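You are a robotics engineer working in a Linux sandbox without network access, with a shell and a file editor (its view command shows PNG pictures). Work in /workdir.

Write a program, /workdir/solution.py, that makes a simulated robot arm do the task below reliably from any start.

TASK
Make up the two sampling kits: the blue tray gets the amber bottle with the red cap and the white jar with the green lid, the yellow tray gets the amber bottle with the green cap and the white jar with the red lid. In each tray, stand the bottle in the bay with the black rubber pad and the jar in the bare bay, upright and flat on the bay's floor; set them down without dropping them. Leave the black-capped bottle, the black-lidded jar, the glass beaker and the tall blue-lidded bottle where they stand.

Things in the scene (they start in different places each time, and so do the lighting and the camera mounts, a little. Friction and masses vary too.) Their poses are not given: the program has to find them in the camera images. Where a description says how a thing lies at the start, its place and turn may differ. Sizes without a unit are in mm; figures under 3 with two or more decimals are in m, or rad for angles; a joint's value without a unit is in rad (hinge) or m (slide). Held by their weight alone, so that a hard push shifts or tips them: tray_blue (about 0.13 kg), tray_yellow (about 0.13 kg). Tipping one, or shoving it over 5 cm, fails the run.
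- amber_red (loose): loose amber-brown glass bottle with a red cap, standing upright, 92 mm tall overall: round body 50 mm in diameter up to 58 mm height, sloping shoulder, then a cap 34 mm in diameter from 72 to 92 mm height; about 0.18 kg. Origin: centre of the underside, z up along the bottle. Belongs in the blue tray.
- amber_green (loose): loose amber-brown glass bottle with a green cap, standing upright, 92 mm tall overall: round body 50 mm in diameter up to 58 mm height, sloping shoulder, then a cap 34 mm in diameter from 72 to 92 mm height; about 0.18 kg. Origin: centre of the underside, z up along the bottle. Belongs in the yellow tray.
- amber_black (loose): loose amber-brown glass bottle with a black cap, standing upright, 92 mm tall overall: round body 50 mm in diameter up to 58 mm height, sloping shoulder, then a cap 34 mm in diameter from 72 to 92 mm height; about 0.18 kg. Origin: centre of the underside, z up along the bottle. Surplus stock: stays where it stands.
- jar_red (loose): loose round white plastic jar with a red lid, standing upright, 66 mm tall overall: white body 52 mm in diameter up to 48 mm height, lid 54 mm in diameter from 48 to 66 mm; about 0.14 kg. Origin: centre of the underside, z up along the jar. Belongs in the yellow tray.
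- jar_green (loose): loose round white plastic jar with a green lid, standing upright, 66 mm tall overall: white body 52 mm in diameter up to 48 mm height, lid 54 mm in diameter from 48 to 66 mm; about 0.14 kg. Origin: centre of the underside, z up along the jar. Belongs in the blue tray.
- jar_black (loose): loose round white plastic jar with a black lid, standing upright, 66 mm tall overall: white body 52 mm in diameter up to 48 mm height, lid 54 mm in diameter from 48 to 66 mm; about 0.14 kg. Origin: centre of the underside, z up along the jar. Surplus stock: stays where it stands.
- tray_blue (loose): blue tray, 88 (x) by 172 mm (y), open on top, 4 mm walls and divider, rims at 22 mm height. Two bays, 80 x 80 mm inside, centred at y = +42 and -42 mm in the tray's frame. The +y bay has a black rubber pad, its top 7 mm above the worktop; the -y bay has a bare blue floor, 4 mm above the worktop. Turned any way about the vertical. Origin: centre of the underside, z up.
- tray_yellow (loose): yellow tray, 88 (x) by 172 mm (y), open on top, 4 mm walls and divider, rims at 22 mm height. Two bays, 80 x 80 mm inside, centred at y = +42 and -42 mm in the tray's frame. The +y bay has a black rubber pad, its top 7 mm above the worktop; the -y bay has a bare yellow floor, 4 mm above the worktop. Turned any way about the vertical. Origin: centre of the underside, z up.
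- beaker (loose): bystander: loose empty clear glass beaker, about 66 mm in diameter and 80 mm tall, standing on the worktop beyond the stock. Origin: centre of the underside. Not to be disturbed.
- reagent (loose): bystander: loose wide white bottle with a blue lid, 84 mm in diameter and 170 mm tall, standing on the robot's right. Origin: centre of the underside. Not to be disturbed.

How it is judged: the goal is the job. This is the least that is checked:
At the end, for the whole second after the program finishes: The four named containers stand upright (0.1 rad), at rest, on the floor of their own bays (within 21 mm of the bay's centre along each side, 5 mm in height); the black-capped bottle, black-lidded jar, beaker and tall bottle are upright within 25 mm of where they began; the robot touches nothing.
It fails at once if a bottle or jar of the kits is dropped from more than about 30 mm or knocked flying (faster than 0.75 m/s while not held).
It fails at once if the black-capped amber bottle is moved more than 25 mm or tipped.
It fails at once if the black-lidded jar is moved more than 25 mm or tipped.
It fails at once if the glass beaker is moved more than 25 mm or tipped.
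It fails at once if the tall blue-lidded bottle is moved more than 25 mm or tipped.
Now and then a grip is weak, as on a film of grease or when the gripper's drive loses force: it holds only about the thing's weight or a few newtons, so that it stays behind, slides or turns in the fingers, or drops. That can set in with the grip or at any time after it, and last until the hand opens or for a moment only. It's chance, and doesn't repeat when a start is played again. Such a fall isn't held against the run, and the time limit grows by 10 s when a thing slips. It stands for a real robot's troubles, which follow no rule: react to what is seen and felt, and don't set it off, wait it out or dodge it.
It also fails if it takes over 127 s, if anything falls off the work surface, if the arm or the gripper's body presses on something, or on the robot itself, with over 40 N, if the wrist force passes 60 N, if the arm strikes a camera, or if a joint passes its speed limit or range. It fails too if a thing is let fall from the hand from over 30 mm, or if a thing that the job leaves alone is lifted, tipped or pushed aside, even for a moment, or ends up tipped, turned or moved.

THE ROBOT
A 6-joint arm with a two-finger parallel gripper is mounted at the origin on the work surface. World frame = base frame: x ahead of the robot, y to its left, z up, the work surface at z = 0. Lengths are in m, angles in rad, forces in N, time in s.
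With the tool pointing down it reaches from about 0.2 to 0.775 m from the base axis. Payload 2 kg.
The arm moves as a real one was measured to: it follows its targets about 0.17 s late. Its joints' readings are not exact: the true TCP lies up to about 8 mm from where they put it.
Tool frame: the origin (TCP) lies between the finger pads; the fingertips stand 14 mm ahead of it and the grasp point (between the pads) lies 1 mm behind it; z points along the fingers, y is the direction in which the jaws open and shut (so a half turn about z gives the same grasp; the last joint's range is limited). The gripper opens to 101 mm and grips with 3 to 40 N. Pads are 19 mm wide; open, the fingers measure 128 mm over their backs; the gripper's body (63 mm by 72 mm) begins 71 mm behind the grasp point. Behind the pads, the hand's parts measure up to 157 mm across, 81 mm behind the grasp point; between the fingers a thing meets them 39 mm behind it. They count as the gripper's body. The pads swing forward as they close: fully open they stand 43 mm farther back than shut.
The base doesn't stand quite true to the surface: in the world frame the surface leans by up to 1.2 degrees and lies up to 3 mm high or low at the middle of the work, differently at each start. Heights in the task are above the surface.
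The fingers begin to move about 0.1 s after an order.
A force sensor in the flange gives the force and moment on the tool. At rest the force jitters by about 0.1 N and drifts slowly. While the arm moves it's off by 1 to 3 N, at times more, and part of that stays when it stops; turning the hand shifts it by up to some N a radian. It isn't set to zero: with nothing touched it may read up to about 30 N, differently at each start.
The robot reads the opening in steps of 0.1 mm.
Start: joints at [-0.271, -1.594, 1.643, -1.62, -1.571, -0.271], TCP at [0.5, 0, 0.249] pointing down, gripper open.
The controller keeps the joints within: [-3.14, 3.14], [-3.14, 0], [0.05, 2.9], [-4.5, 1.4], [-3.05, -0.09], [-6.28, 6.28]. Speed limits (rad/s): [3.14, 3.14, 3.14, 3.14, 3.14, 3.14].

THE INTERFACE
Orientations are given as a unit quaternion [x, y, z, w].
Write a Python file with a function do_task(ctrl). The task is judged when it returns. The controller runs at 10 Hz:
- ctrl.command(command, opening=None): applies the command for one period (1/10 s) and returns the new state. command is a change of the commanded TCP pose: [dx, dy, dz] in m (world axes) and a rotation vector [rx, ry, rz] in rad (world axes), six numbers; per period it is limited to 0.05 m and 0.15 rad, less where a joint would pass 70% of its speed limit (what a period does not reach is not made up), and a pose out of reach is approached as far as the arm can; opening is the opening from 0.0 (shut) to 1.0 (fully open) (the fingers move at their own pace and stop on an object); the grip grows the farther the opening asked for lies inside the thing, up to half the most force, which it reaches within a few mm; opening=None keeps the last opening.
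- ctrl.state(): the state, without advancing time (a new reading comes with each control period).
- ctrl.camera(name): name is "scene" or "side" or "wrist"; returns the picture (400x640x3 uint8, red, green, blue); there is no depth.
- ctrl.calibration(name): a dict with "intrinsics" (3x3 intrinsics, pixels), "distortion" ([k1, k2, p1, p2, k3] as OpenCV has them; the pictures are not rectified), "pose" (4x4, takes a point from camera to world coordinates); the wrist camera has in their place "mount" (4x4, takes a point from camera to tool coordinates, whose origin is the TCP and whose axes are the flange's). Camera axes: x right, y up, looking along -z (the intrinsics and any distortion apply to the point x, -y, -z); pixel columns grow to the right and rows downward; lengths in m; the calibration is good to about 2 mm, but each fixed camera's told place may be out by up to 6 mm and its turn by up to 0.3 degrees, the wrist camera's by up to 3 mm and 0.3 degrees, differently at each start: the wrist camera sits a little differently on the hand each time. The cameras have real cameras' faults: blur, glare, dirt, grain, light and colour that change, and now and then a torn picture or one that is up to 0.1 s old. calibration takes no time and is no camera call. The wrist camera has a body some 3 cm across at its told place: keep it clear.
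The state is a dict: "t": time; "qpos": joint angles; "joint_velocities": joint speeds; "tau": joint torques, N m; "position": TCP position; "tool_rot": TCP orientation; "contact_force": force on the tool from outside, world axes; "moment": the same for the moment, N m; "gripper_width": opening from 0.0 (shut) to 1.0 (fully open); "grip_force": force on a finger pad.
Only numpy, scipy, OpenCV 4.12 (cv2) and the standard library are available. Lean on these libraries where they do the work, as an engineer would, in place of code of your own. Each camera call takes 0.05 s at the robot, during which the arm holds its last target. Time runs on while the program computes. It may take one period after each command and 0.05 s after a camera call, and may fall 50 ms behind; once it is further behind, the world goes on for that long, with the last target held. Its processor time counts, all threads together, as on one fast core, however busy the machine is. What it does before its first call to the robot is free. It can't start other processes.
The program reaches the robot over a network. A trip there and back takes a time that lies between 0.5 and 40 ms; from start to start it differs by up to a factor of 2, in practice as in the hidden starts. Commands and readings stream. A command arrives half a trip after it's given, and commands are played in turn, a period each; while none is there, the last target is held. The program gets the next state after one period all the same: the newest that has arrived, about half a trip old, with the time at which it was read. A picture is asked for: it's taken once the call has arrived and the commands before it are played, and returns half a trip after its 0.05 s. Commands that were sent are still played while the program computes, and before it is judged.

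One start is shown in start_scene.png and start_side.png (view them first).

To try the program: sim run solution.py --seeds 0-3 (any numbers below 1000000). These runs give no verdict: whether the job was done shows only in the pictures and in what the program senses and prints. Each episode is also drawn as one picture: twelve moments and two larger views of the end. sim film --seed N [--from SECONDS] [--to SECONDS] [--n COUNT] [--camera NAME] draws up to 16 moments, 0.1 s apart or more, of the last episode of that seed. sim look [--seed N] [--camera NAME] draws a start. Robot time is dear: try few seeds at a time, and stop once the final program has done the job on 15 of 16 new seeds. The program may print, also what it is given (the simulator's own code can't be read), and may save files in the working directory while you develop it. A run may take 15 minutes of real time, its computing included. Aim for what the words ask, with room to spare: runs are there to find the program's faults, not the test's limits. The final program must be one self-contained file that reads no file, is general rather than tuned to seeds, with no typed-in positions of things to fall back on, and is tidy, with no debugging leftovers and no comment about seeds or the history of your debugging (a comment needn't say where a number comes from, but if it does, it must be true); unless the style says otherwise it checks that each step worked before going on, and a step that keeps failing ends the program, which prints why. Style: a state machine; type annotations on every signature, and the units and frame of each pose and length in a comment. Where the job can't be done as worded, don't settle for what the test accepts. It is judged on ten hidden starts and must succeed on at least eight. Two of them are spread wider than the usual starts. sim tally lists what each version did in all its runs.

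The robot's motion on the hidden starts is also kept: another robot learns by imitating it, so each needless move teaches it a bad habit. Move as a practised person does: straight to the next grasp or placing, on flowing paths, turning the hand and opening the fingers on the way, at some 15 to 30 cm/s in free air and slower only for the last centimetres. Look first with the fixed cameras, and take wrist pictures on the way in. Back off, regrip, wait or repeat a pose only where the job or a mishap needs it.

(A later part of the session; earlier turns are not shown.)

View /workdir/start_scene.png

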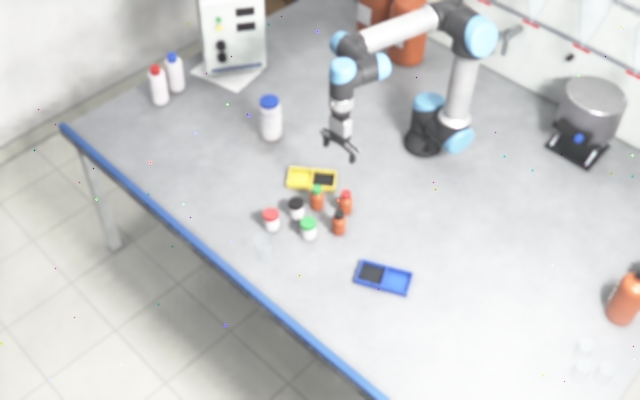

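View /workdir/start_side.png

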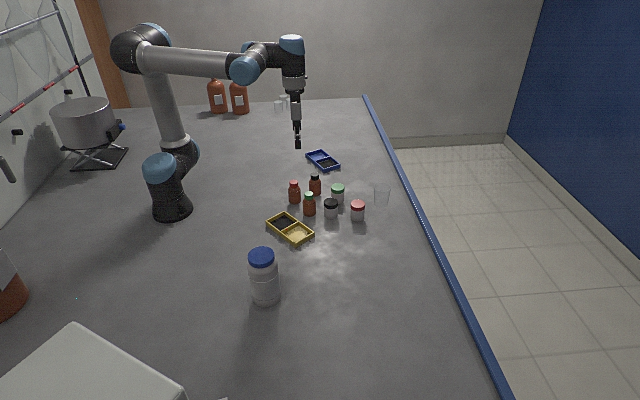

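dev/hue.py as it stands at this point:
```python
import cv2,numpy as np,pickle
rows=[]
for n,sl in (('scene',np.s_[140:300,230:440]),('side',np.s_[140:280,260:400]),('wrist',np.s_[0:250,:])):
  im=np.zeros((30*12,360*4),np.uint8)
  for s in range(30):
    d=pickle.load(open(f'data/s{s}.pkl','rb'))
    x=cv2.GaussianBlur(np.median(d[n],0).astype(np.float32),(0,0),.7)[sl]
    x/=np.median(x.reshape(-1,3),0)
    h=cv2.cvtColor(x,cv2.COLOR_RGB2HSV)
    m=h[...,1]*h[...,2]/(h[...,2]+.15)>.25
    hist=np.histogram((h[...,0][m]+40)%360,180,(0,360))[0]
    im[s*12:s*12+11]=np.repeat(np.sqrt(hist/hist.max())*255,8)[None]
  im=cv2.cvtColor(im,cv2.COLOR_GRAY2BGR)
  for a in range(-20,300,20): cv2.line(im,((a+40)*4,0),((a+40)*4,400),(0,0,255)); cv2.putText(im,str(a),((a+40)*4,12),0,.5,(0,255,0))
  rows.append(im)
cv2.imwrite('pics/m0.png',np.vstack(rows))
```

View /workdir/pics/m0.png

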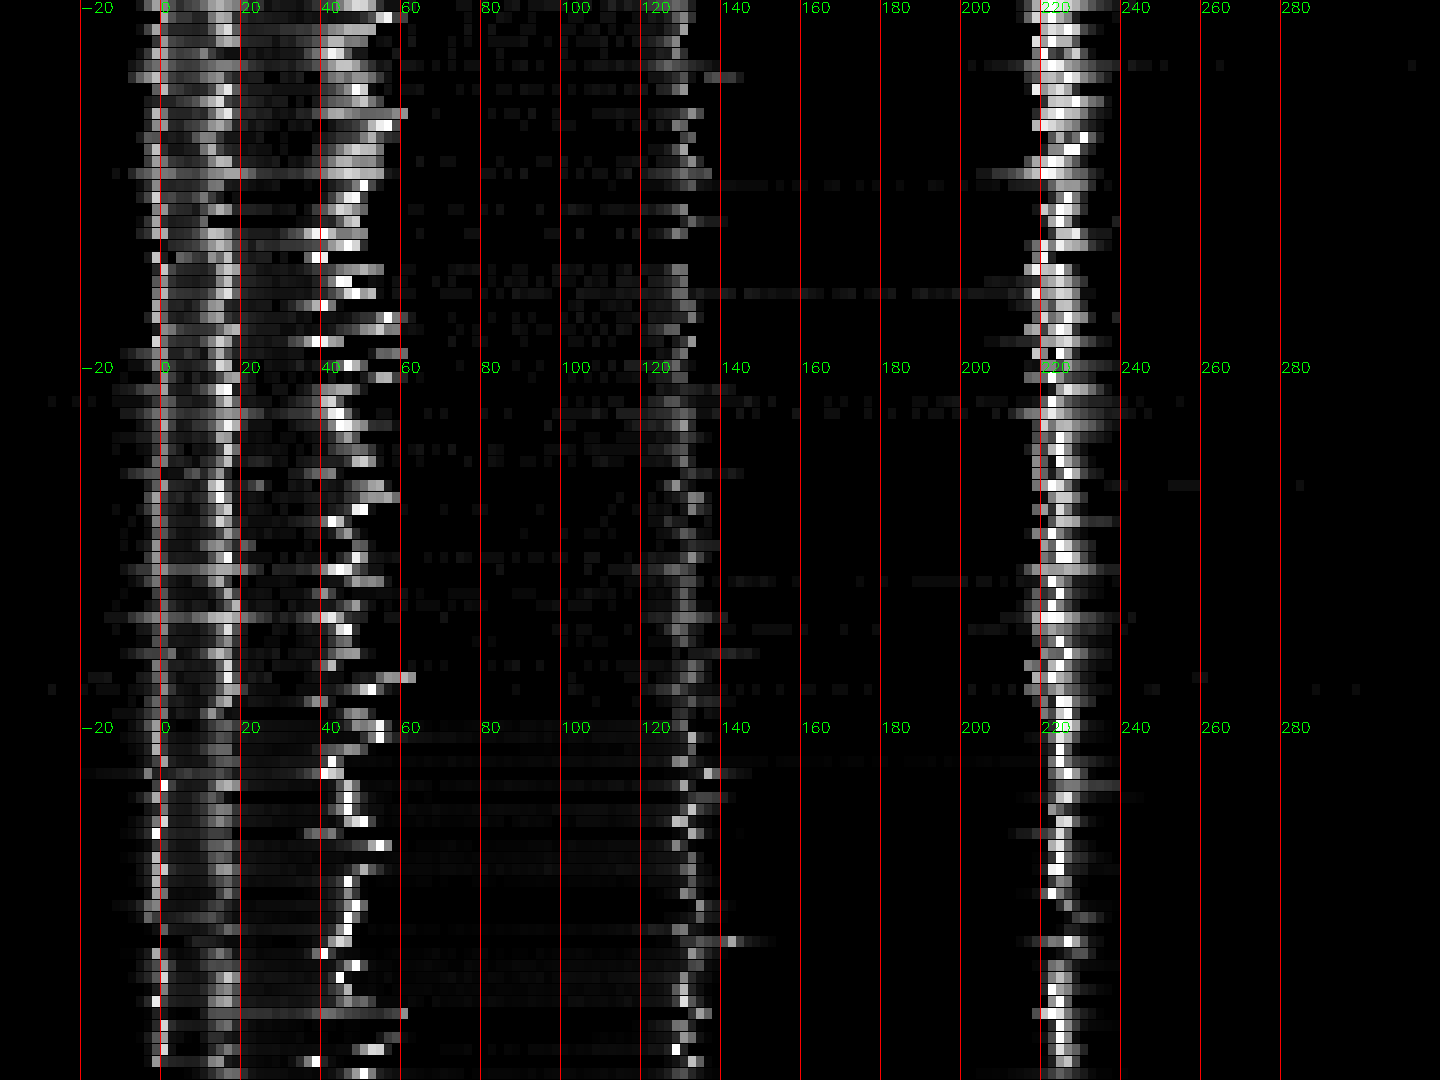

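```bash
cd /workdir; cat > dev/vis.py <<'E'
from __future__ import annotations
from dataclasses import dataclass, field
import cv2, numpy as np
from scipy.optimize import least_squares
from scipy.spatial.transform import Rotation
Array=np.ndarray
cv2.setNumThreads(1)

@dataclass(frozen=True)
class Shape:
    radius: float
    body_top: float
    cap_radius: float
    cap_base: float
    height: float
BOTTLE=Shape(.025,.058,.017,.072,.092)
JAR=Shape(.026,.048,.027,.048,.066)
REAGENT=Shape(.042,.14,.036,.15,.170)
BEAKER=Shape(.033,.08,.033,.08,.08)
HUES={"red":(-25,7),"amber":(7,29),"yellow":(31,80),"green":(95,175),"blue":(200,255)}
CELL=.004
GX=np.arange(.16,.88,CELL); GY=np.arange(-.72,.60,CELL)
GRID=np.stack(np.meshgrid(GX,GY),-1)

class Camera:
    def __init__(s,cal):
        s.K=np.array(cal["intrinsics"],float)
        s.maps=cv2.initUndistortRectifyMap(s.K,np.array(cal["distortion"],float),None,s.K,(640,400),cv2.CV_16SC2)
        s.pose=np.array(cal["mount" if "mount" in cal else "pose"])@np.diag([1,-1,-1,1.])

class View:
    def __init__(s,cam,pic,tool=None):
        pose=cam.pose if tool is None else tool@cam.pose
        s.eye=pose[:3,3]
        s.P=cam.K@np.linalg.inv(pose)[:3]
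        s.wrist=tool is not None
        im=cv2.remap(pic,*cam.maps,cv2.INTER_LINEAR,borderMode=cv2.BORDER_REPLICATE)
        s.raw=im
        im=cv2.GaussianBlur(im.astype(np.float32),(0,0),.7)
        s.valid=np.ones((400,640),np.float32)
        if s.wrist:
            s.valid[255:]=0
            sample=im[:255:8,::8].reshape(-1,3)
        else:
            uv=s.project(np.insert(GRID[80:280:6,30:150:6].reshape(-1,2),2,0,1)).astype(int)
            sample=im[uv[:,1].clip(0,399),uv[:,0].clip(0,639)]
        im=cv2.transform(im,np.diag(1/np.maximum(np.median(sample,0),1)))
        s.im=im
        h,sat,val=cv2.split(cv2.cvtColor(im,cv2.COLOR_RGB2HSV))
        s.hue=np.where(h>300,h-360,h); s.val=val
        s.sat=sat*val/(val+.15)
        s.cache={}
    def project(s,p):
        q=p@s.P[:,:3].T+s.P[:,3]
        return q[...,:2]/q[...,2:]
    def evidence(s,c):
        if c not in s.cache:
            if c=="black":
                k=31 if s.wrist else 15
                small=cv2.resize(np.clip(s.val*80,0,255).astype(np.uint8),None,fx=1/6,fy=1/6,interpolation=cv2.INTER_AREA)
                bg=cv2.resize(cv2.medianBlur(small,k),(640,400)).astype(np.float32)/80+.01
                e=np.clip((.85-s.val/bg)/.35,0,1)*np.clip((.28-s.sat)/.12,0,1)
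            else:
                lo,hi=HUES[c]
                e=np.clip(np.minimum(s.hue-lo,hi-s.hue)/5+.5,0,1)*np.clip((s.sat-.08)/.2,0,1)
            s.cache[c]=e*s.valid
        return s.cache[c]
    def plan(s,im,z):
        H=s.P@np.array([[CELL,0,GX[0]],[0,CELL,GY[0]],[0,0,z],[0,0,1]])
        return cv2.warpPerspective(im,H,(len(GX),len(GY)),flags=cv2.INTER_LINEAR|cv2.WARP_INVERSE_MAP)
    def paint(s,im,pts,value,grow=3):
        hull=cv2.convexHull(np.clip(s.project(pts),-5000,5000).round().astype(np.int32))
        cv2.fillConvexPoly(im,hull,value); cv2.polylines(im,[hull],True,value,grow)

def cylinder(r,z0,z1,n=32):
    a=np.linspace(0,2*np.pi,n,endpoint=False)
    return np.vstack([np.c_[r*np.cos(a),r*np.sin(a),np.full(n,z)] for z in (z0,z1)])
def ring(r0,r1):
    n=int(r1/CELL)+1
    d=np.hypot(*np.mgrid[-n:n+1,-n:n+1])*CELL
    k=np.clip((r1-d)/CELL+.5,0,1)*(np.clip((d-r0)/CELL+.5,0,1) if r0 else 1)
    return (k/k.sum()).astype(np.float32)
def blob(r,w=.5):
    outer=ring(r+.006,r+.016); inner=ring(0,r)
    return np.pad(inner,(len(outer)-len(inner))//2)-w*outer
REACH=(np.hypot(GRID[...,0],GRID[...,1])>.2)&(np.hypot(GRID[...,0],GRID[...,1])<.88)
def peak(score,allowed):
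    i=np.unravel_index(np.argmax(np.where(allowed,score,-9)),score.shape)
    return np.append(GRID[i],0.),float(score[i])
def container_score(views,shape,colour):
    total=0
    for v in views:
        cap=cv2.filter2D(v.plan(v.evidence(colour),shape.height-.008),-1,blob(shape.cap_radius))
        if shape is REAGENT:
            total=total+cap; continue
        amber=cv2.filter2D(v.plan(v.evidence("amber"),.035 if shape is BOTTLE else .02),-1,ring(0,.022))
        if shape is BOTTLE:
            total=total+.3*cap+.2*amber+.6*np.sqrt(np.maximum(cap*amber,0))
        else:
            dark=cv2.filter2D(v.plan(v.evidence("black"),.015),-1,ring(0,.015)) if colour=="black" and not v.wrist else 0
            total=total+cap*(1-.5*amber-.5*dark)
    return total
def box(x,y0,y1,z0,z1):
    return np.array([[a,b,c] for a in (-x,x) for b in (y0,y1) for c in (z0,z1)])
TRAY=box(.044,-.086,.086,0,.022)
def posed(pts,p,yaw=0.):
    c,s=np.cos(yaw),np.sin(yaw)
    return pts@np.array([[c,s,0],[-s,c,0],[0,0,1]])+p
def find_tray(views,colour):
    col=sum(v.plan(v.evidence(colour),.016) for v in views)
    dark=sum(v.plan(v.evidence("black"),.010) for v in views)
    both=sum(np.sqrt(np.maximum(cv2.filter2D(v.plan(v.evidence(colour),.016),-1,ring(0,.07)),0)) for v in views if not v.wrist)
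    p,_=peak(both,REACH)
    n=26; m=n+18
    i,j=int(round((p[1]-GY[0])/CELL)),int(round((p[0]-GX[0])/CELL))
    col,dark=[np.pad(a,m)[i:i+2*m+1,j:j+2*m+1] for a in (col,dark)]
    Y,X=np.mgrid[-n:n+1,-n:n+1]*CELL
    best=(-9,)
    for yaw in np.radians(np.arange(0,360,6)):
        x=X*np.cos(yaw)+Y*np.sin(yaw); y=-X*np.sin(yaw)+Y*np.cos(yaw)
        out=np.maximum(abs(x)-.044,abs(y)-.086)
        pad=np.maximum(abs(x),abs(y-.042))<.034
        kc=np.where(pad,-.3,np.where(out<.002,1,np.where(out<.02,-.6,0))).astype(np.float32)
        sc=(cv2.matchTemplate(col,kc,cv2.TM_CCORR)+.7*cv2.matchTemplate(dark,pad.astype(np.float32),cv2.TM_CCORR))/(out<0).sum()
        _,mx,_,loc=cv2.minMaxLoc(sc)
        if mx>best[0]: best=(mx,p+np.array([loc[0]-18,loc[1]-18,0])*CELL,yaw)
    return best
def survey(views):
    res={}; free=REACH.copy()
    p,sc=peak(container_score(views,REAGENT,"blue")-sum(cv2.filter2D(v.plan(v.evidence("blue"),.06),-1,ring(0,.03)) for v in views),REACH)
    res["reagent"]=(p,0,sc)
    for v in views: v.paint(v.evidence("blue"),cylinder(.042,.14,.17)+p,0)
    for c in ("blue","yellow"):
        sc,p,yaw=find_tray(views,c); res["tray_"+c]=(p,yaw,sc)
        for v in views: v.paint(v.evidence("black"),posed(box(.044,-.086,.086,0,.012),p,yaw),0,1)
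    todo=[(s,c) for s in (BOTTLE,JAR) for c in ("red","green","black")]
    for group in ([t for t in todo if t[1]!="black"],[t for t in todo if t[1]=="black"]):
      while group:
        found=[peak(container_score(views,*t),free) for t in group]
        k=int(np.argmax([f[1] for f in found])); (s,c),(p,sc)=group.pop(k),found[k]
        res[("amber_" if s is BOTTLE else "jar_")+c]=(p,0,sc)
        free&=np.hypot(GRID[...,0]-p[0],GRID[...,1]-p[1])>.045
        for v in views:
            v.paint(v.evidence(c),cylinder(s.cap_radius,s.cap_base,s.height)+p,0)
            if s is BOTTLE: v.paint(v.evidence("amber"),cylinder(s.radius,0,s.body_top)+p,0,1)
    return res
E
cat > dev/t1.py <<'E'
import sys,pickle,time; sys.path.insert(0,'dev')
from vis import *
def load(s):
    d=pickle.load(open(f'data/s{s}.pkl','rb'))
    T=np.eye(4); T[:3,:3]=Rotation.from_quat(d['state']['tool_rot']).as_matrix(); T[:3,3]=d['state']['position']
    return [View(Camera(d[n+'_cal']),cv2.medianBlur(d[n][0],3) if n=='scene' else d[n][0],T if n=='wrist' else None) for n in ('scene','side','wrist')]
def draw(views,res,s):
    ims=[]
    for v,(sl,f) in zip(views,((np.s_[100:320,210:450],300/220),(np.s_[130:300,240:420],300/170),(np.s_[:300],1))):
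        im=cv2.resize(np.clip(v.im[...,::-1]*130,0,255).astype(np.uint8),None,fx=f,fy=f)
        for n,(p,yaw,sc) in res.items():
            if n.startswith('tray'): L=[posed(TRAY,p,yaw),posed(box(.02,.022,.062,.007,.007),p,yaw)]; col=(255,255,255)
            else:
                sh=BOTTLE if n[0]=='a' else JAR if n[0]=='j' else REAGENT if n[0]=='r' else BEAKER
                L=[cylinder(sh.cap_radius,sh.cap_base,sh.height)+p]; col={'red':(200,100,255),'green':(100,255,100),'black':(255,255,0)}.get(n.split('_')[-1],(0,255,255))
            for l in L: cv2.polylines(im,[cv2.convexHull((((v.project(l)+.5)*f-.5)*16).clip(-1e5,1e5).astype(np.int32))],True,col,1,cv2.LINE_AA,4)
        sl=sl if isinstance(sl,tuple) else (sl,slice(0,640))
        im=im[int((sl[0].start or 0)*f):int((sl[0].start or 0)*f)+300,int(sl[1].start*f):int(sl[1].stop*f)]
        ims.append(im if not v.wrist else cv2.resize(im,(350,300)))
    t=np.hstack(ims); cv2.putText(t,str(s),(5,20),0,.7,(0,0,255),2); return t
if __name__=='__main__':
  T=[];R=[]
  for s in range(30):
    t=time.process_time(); views=load(s); res=survey(views); t=time.process_time()-t
    print(s,f'{t:.2f}',' '.join(f"{n[:1]}{n.split('_')[-1][:3]}:{p[0]:.2f},{p[1]:.2f}({sc:.2f})" for n,(p,y,sc) in sorted(res.items())))
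    T.append(draw(views,res,s)); R.append(res)
  pickle.dump(R,open('data/res.pkl','wb'))
  for k in range(3): cv2.imwrite(f'pics/m{k}.png',np.vstack([np.hstack(T[i:i+2]) for i in range(10*k,10*k+10,2)]))
E
OMP_NUM_THREADS=1 python3 dev/t1.py
```

View /workdir/pics/m0.png

```text
0 1.77 abla:0.60,-0.03(1.69) agre:0.53,0.04(2.15) ared:0.63,-0.13(1.91) jbla:0.76,0.04(1.31) jgre:0.67,0.06(1.52) jred:0.44,0.04(2.48) rrea:0.33,-0.50(1.45) tblu:0.57,0.20(1.99) tyel:0.48,-0.13(2.07)
1 1.76 abla:0.66,0.05(1.62) agre:0.57,-0.02(2.42) ared:0.63,-0.18(1.99) jbla:0.60,-0.11(1.24) jgre:0.61,0.14(2.24) jred:0.53,-0.16(2.57) rrea:0.42,-0.48(1.71) tblu:0.48,0.22(2.20) tyel:0.42,-0.26(2.14)
2 1.75 abla:0.41,0.08(1.66) agre:0.55,0.04(1.99) ared:0.59,-0.13(2.28) jbla:0.60,-0.04(1.07) jgre:0.67,0.18(1.39) jred:0.47,-0.06(2.41) rrea:0.34,-0.48(1.50) tblu:0.52,-0.28(1.77) tyel:0.42,0.28(1.95)
3 1.75 abla:0.68,0.05(1.89) agre:0.58,-0.12(2.70) ared:0.51,-0.04(2.64) jbla:0.59,-0.00(2.31) jgre:0.52,0.16(2.74) jred:0.44,0.09(2.70) rrea:0.39,-0.48(1.77) tblu:0.52,0.27(2.08) tyel:0.42,-0.16(2.12)
4 1.74 abla:0.67,0.09(1.58) agre:0.44,0.00(2.08) ared:0.54,0.07(2.16) jbla:0.62,0.02(1.54) jgre:0.52,-0.02(2.43) jred:0.67,-0.15(1.76) rrea:0.40,-0.43(1.61) tblu:0.44,0.23(2.12) tyel:0.52,-0.17(2.12)
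5 1.88 abla:0.41,-0.00(2.54) agre:0.59,-0.16(2.69) ared:0.48,0.10(2.81) jbla:0.71,-0.10(1.28) jgre:0.63,-0.06(1.68) jred:0.53,-0.08(2.67) rrea:0.39,-0.46(1.17) tblu:0.60,0.27(1.63) tyel:0.62,-0.32(1.53)
6 1.86 abla:0.44,-0.08(2.42) agre:0.67,0.02(1.77) ared:0.48,0.00(2.28) jbla:0.73,0.10(1.27) jgre:0.48,0.09(1.95) jred:0.61,-0.08(2.34) rrea:0.38,-0.44(1.62) tblu:0.59,-0.23(1.93) tyel:0.53,0.32(1.65)
7 1.78 abla:0.54,0.12(2.56) agre:0.59,-0.02(2.36) ared:0.49,0.02(2.63) jbla:0.41,-0.02(2.36) jgre:0.45,0.18(2.58) jred:0.69,-0.02(1.69) rrea:0.34,-0.51(1.73) tblu:0.52,-0.36(1.56) tyel:0.44,0.32(1.89)
8 1.74 abla:0.64,0.06(1.22) agre:0.52,0.12(2.13) ared:0.46,-0.03(2.19) jbla:0.67,-0.10(0.86) jgre:0.54,0.02(1.84) jred:0.50,-0.11(1.82) rrea:0.41,-0.46(1.01) tblu:0.40,0.17(2.20) tyel:0.50,-0.27(1.77)
9 1.75 abla:0.65,0.01(1.72) agre:0.48,0.17(1.75) ared:0.54,-0.02(1.99) jbla:0.65,-0.08(1.04) jgre:0.44,-0.02(2.34) jred:0.53,0.08(2.42) rrea:0.39,-0.48(1.68) tblu:0.47,-0.31(1.79) tyel:0.62,0.24(1.47)
10 1.78 abla:0.53,-0.08(2.36) agre:0.50,0.00(2.23) ared:0.45,0.11(2.59) jbla:0.56,0.09(2.11) jgre:0.62,-0.09(1.85) jred:0.66,0.02(1.73) rrea:0.36,-0.45(1.68) tblu:0.42,-0.16(2.09) tyel:0.53,0.25(1.95)
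11 1.90 abla:0.65,0.06(1.69) agre:0.56,-0.03(2.17) ared:0.52,-0.16(2.86) jbla:0.47,-0.09(1.53) jgre:0.67,-0.11(1.70) jred:0.48,0.02(2.63) rrea:0.32,-0.53(1.76) tblu:0.58,0.26(1.89) tyel:0.49,-0.40(1.46)
12 1.77 abla:0.43,-0.08(2.42) agre:0.58,0.04(2.07) ared:0.50,0.04(2.25) jbla:0.58,-0.05(2.06) jgre:0.63,0.16(1.57) jred:0.54,0.18(2.46) rrea:0.34,-0.51(1.72) tblu:0.40,0.26(1.95) tyel:0.62,-0.23(1.56)
13 1.74 abla:0.65,-0.01(1.63) agre:0.43,-0.11(2.56) ared:0.53,-0.06(2.50) jbla:0.43,0.06(2.20) jgre:0.65,0.14(1.54) jred:0.54,0.04(2.63) rrea:0.37,-0.46(1.82) tblu:0.49,0.36(1.51) tyel:0.55,-0.24(2.07)
14 1.73 abla:0.43,0.02(2.34) agre:0.66,-0.02(1.73) ared:0.62,0.05(1.91) jbla:0.51,0.08(2.03) jgre:0.45,-0.12(2.51) jred:0.57,-0.02(2.59) rrea:0.36,-0.46(1.76) tblu:0.50,-0.31(1.90) tyel:0.63,0.29(1.33)
15 1.74 abla:0.65,0.06(1.55) agre:0.68,-0.08(1.81) ared:0.43,0.05(2.79) jbla:0.80,0.10(1.22) jgre:0.53,0.10(2.05) jred:0.50,-0.04(2.60) rrea:0.35,-0.50(1.53) tblu:0.63,-0.24(1.55) tyel:0.52,0.25(1.97)
16 1.70 abla:0.68,-0.05(1.42) agre:0.44,-0.04(2.28) ared:0.52,-0.02(2.17) jbla:0.55,0.09(1.99) jgre:0.55,-0.15(1.87) jred:0.72,0.04(1.76) rrea:0.34,-0.45(1.83) tblu:0.50,-0.35(1.53) tyel:0.40,0.16(1.95)
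17 1.79 abla:0.63,0.08(1.73) agre:0.40,0.14(2.62) ared:0.51,-0.02(2.42) jbla:0.81,-0.18(1.24) jgre:0.54,0.05(2.49) jred:0.65,-0.00(1.55) rrea:0.38,-0.50(1.32) tblu:0.53,0.36(1.35) tyel:0.58,-0.20(2.01)
18 1.70 abla:0.39,0.07(0.95) agre:0.50,-0.02(1.63) ared:0.67,0.06(1.94) jbla:0.60,0.10(1.35) jgre:0.59,-0.01(2.27) jred:0.70,-0.03(1.75) rrea:0.42,-0.52(1.71) tblu:0.48,0.12(1.81) tyel:0.58,-0.23(1.74)
19 1.70 abla:0.54,-0.09(2.30) agre:0.44,0.11(2.70) ared:0.70,-0.03(1.97) jbla:0.62,-0.02(1.70) jgre:0.46,-0.17(2.60) jred:0.59,0.16(2.54) rrea:0.39,-0.47(1.80) tblu:0.63,-0.22(1.66) tyel:0.46,0.28(1.96)
20 1.69 abla:0.66,0.09(1.45) agre:0.54,0.05(2.22) ared:0.47,-0.12(2.49) jbla:0.52,-0.07(1.02) jgre:0.66,-0.14(1.47) jred:0.47,-0.01(2.08) rrea:0.34,-0.47(1.81) tblu:0.60,-0.31(1.68) tyel:0.46,0.14(2.18)
21 1.68 abla:0.53,0.04(1.68) agre:0.54,-0.16(2.37) ared:0.44,-0.16(2.78) jbla:0.63,0.07(0.65) jgre:0.70,0.01(1.41) jred:0.42,0.14(2.74) rrea:0.37,-0.49(1.78) tblu:0.60,0.26(1.35) tyel:0.42,-0.35(1.60)
22 1.72 abla:0.47,-0.04(2.40) agre:0.46,0.09(2.52) ared:0.58,0.06(2.50) jbla:0.63,-0.02(1.44) jgre:0.59,-0.11(2.41) jred:0.70,0.11(1.71) rrea:0.36,-0.52(1.72) tblu:0.51,0.26(2.09) tyel:0.50,-0.32(1.61)
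23 1.76 abla:0.52,0.03(2.45) agre:0.58,0.11(2.50) ared:0.52,-0.11(2.69) jbla:0.61,-0.08(1.98) jgre:0.44,-0.17(2.52) jred:0.45,0.10(2.64) rrea:0.38,-0.46(1.80) tblu:0.62,-0.28(1.75) tyel:0.52,0.33(1.54)
24 1.77 abla:0.44,0.04(1.86) agre:0.64,-0.10(1.69) ared:0.71,-0.00(1.97) jbla:0.55,0.06(1.34) jgre:0.50,-0.02(2.28) jred:0.63,0.02(1.82) rrea:0.33,-0.53(1.61) tblu:0.56,-0.18(2.11) tyel:0.45,0.22(2.01)
25 1.93 abla:0.66,0.09(1.82) agre:0.44,-0.13(2.50) ared:0.57,-0.08(2.70) jbla:0.70,-0.01(1.44) jgre:0.61,-0.00(2.05) jred:0.48,-0.02(2.57) rrea:0.38,-0.48(1.57) tblu:0.50,-0.31(1.93) tyel:0.59,0.37(1.32)
26 1.75 abla:0.45,-0.06(1.84) agre:0.54,0.02(2.25) ared:0.70,0.06(1.89) jbla:0.63,-0.06(1.29) jgre:0.55,-0.11(2.47) jred:0.57,0.14(2.68) rrea:0.40,-0.46(1.82) tblu:0.48,0.27(2.11) tyel:0.49,-0.33(1.60)
27 1.75 abla:0.61,-0.10(1.99) agre:0.62,0.02(1.92) ared:0.68,0.08(1.99) jbla:0.78,0.03(1.45) jgre:0.52,-0.04(2.50) jred:0.44,-0.04(2.54) rrea:0.34,-0.50(1.63) tblu:0.62,0.20(1.69) tyel:0.60,-0.27(1.68)
28 1.73 abla:0.67,-0.04(1.82) agre:0.46,0.15(2.68) ared:0.58,0.04(2.47) jbla:0.52,-0.06(1.88) jgre:0.43,0.03(2.58) jred:0.68,0.04(1.72) rrea:0.36,-0.49(1.75) tblu:0.50,-0.33(1.70) tyel:0.55,0.29(1.73)
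29 1.72 abla:0.47,-0.06(2.31) agre:0.51,-0.15(2.50) ared:0.64,0.03(1.38) jbla:0.45,0.05(2.12) jgre:0.64,-0.10(1.42) jred:0.72,-0.03(1.79) rrea:0.35,-0.51(1.54) tblu:0.51,-0.36(1.51) tyel:0.54,0.26(1.95)
```

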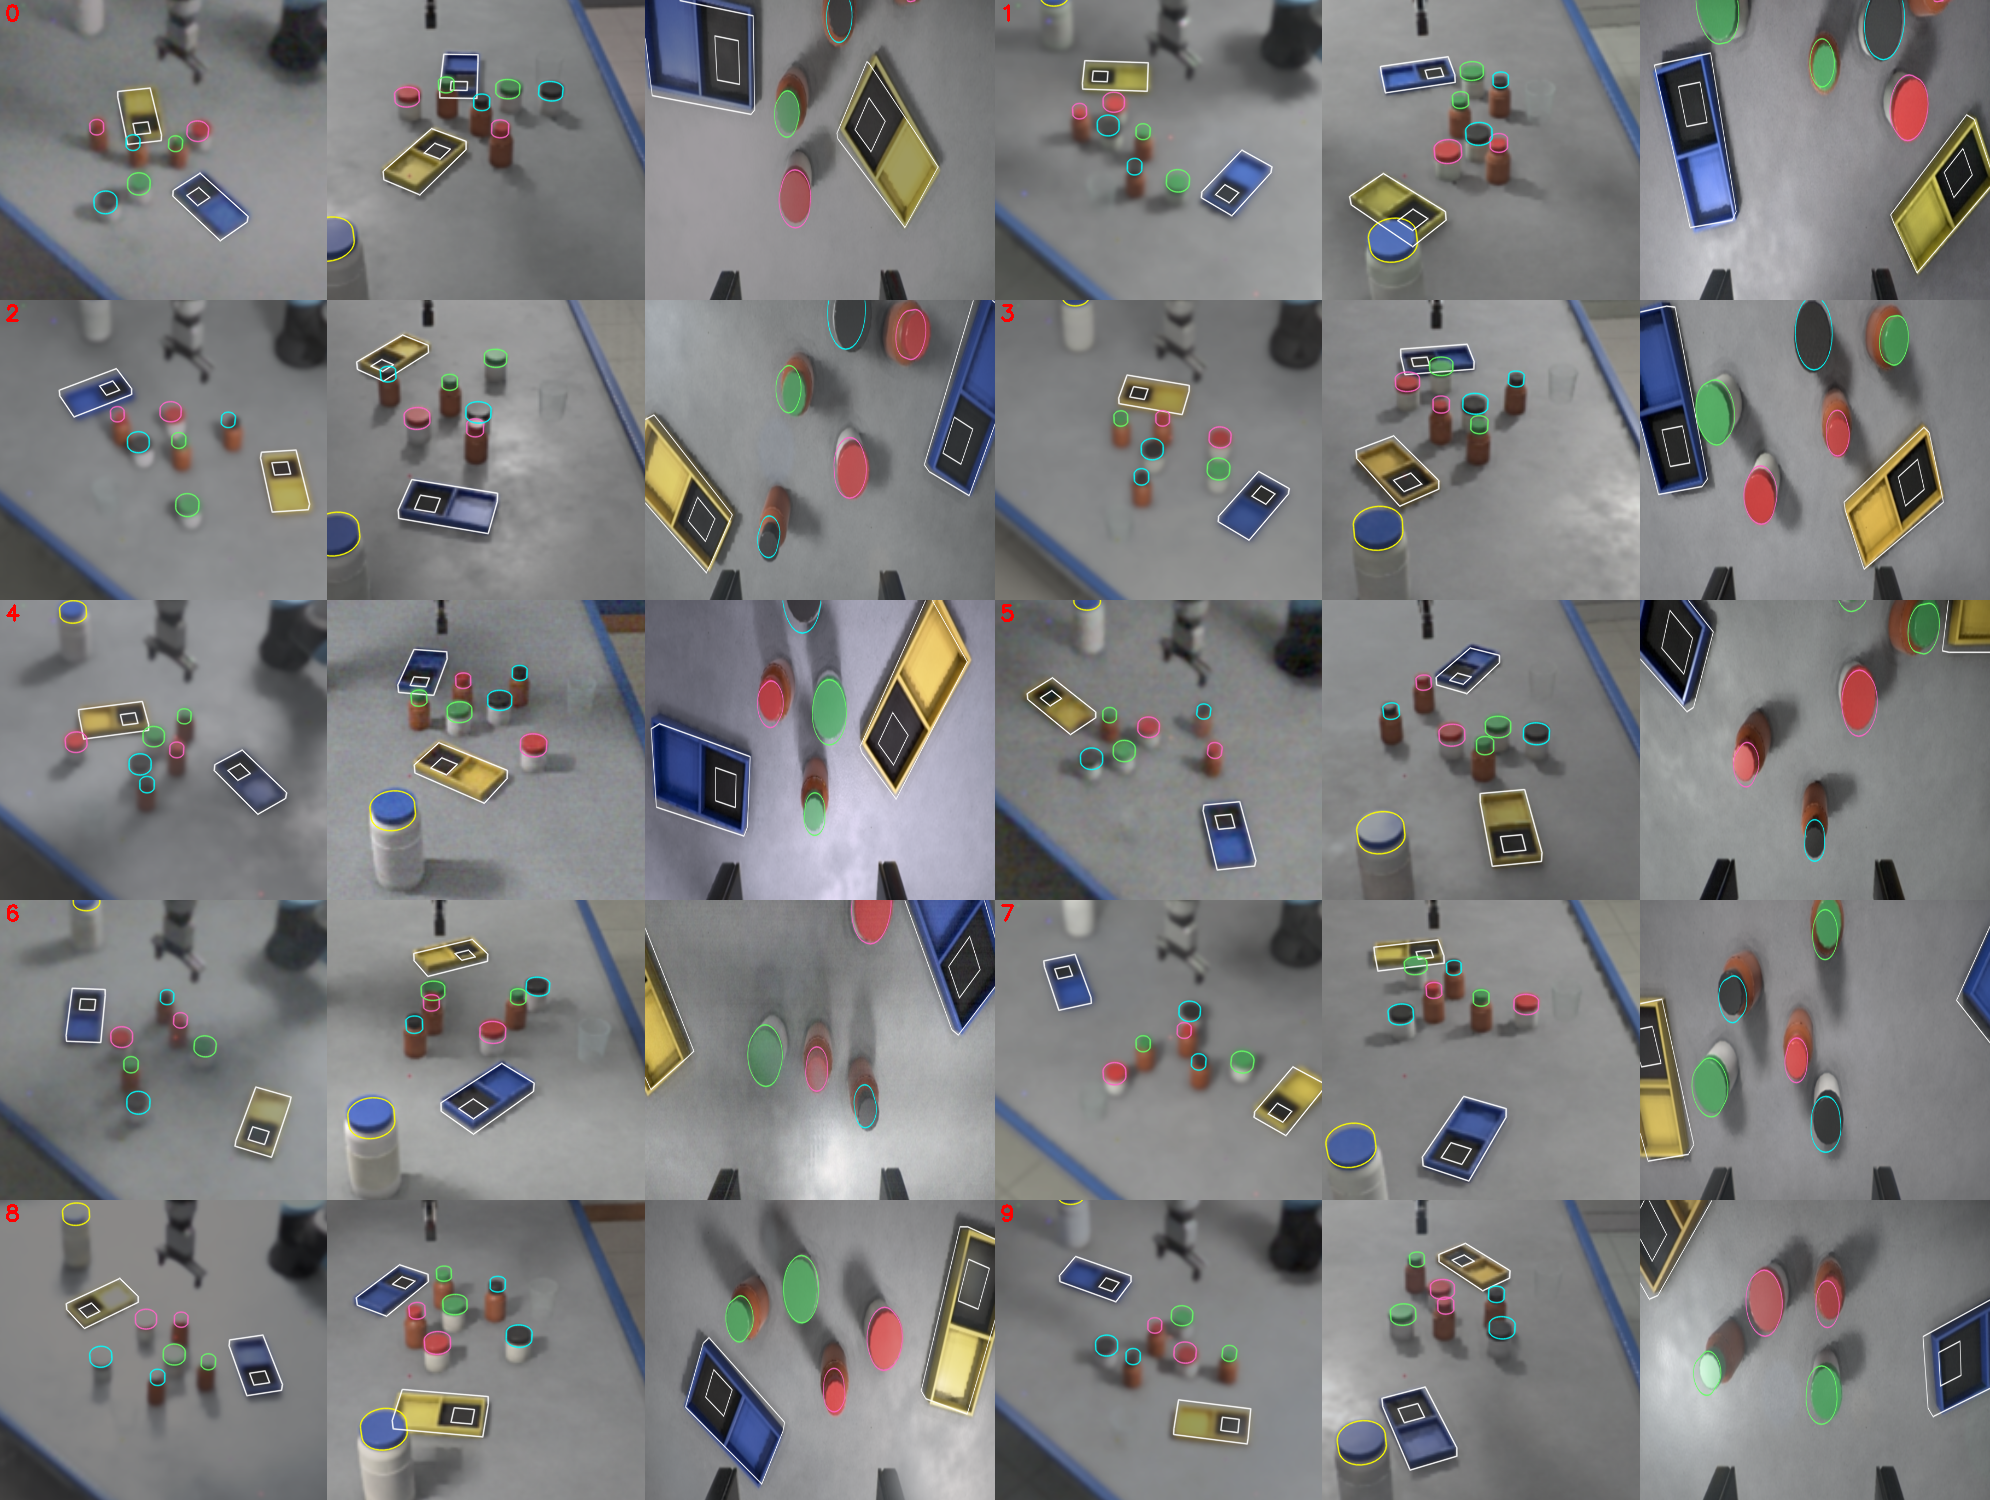

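View /workdir/pics/m1.png

View /workdir/pics/m2.png

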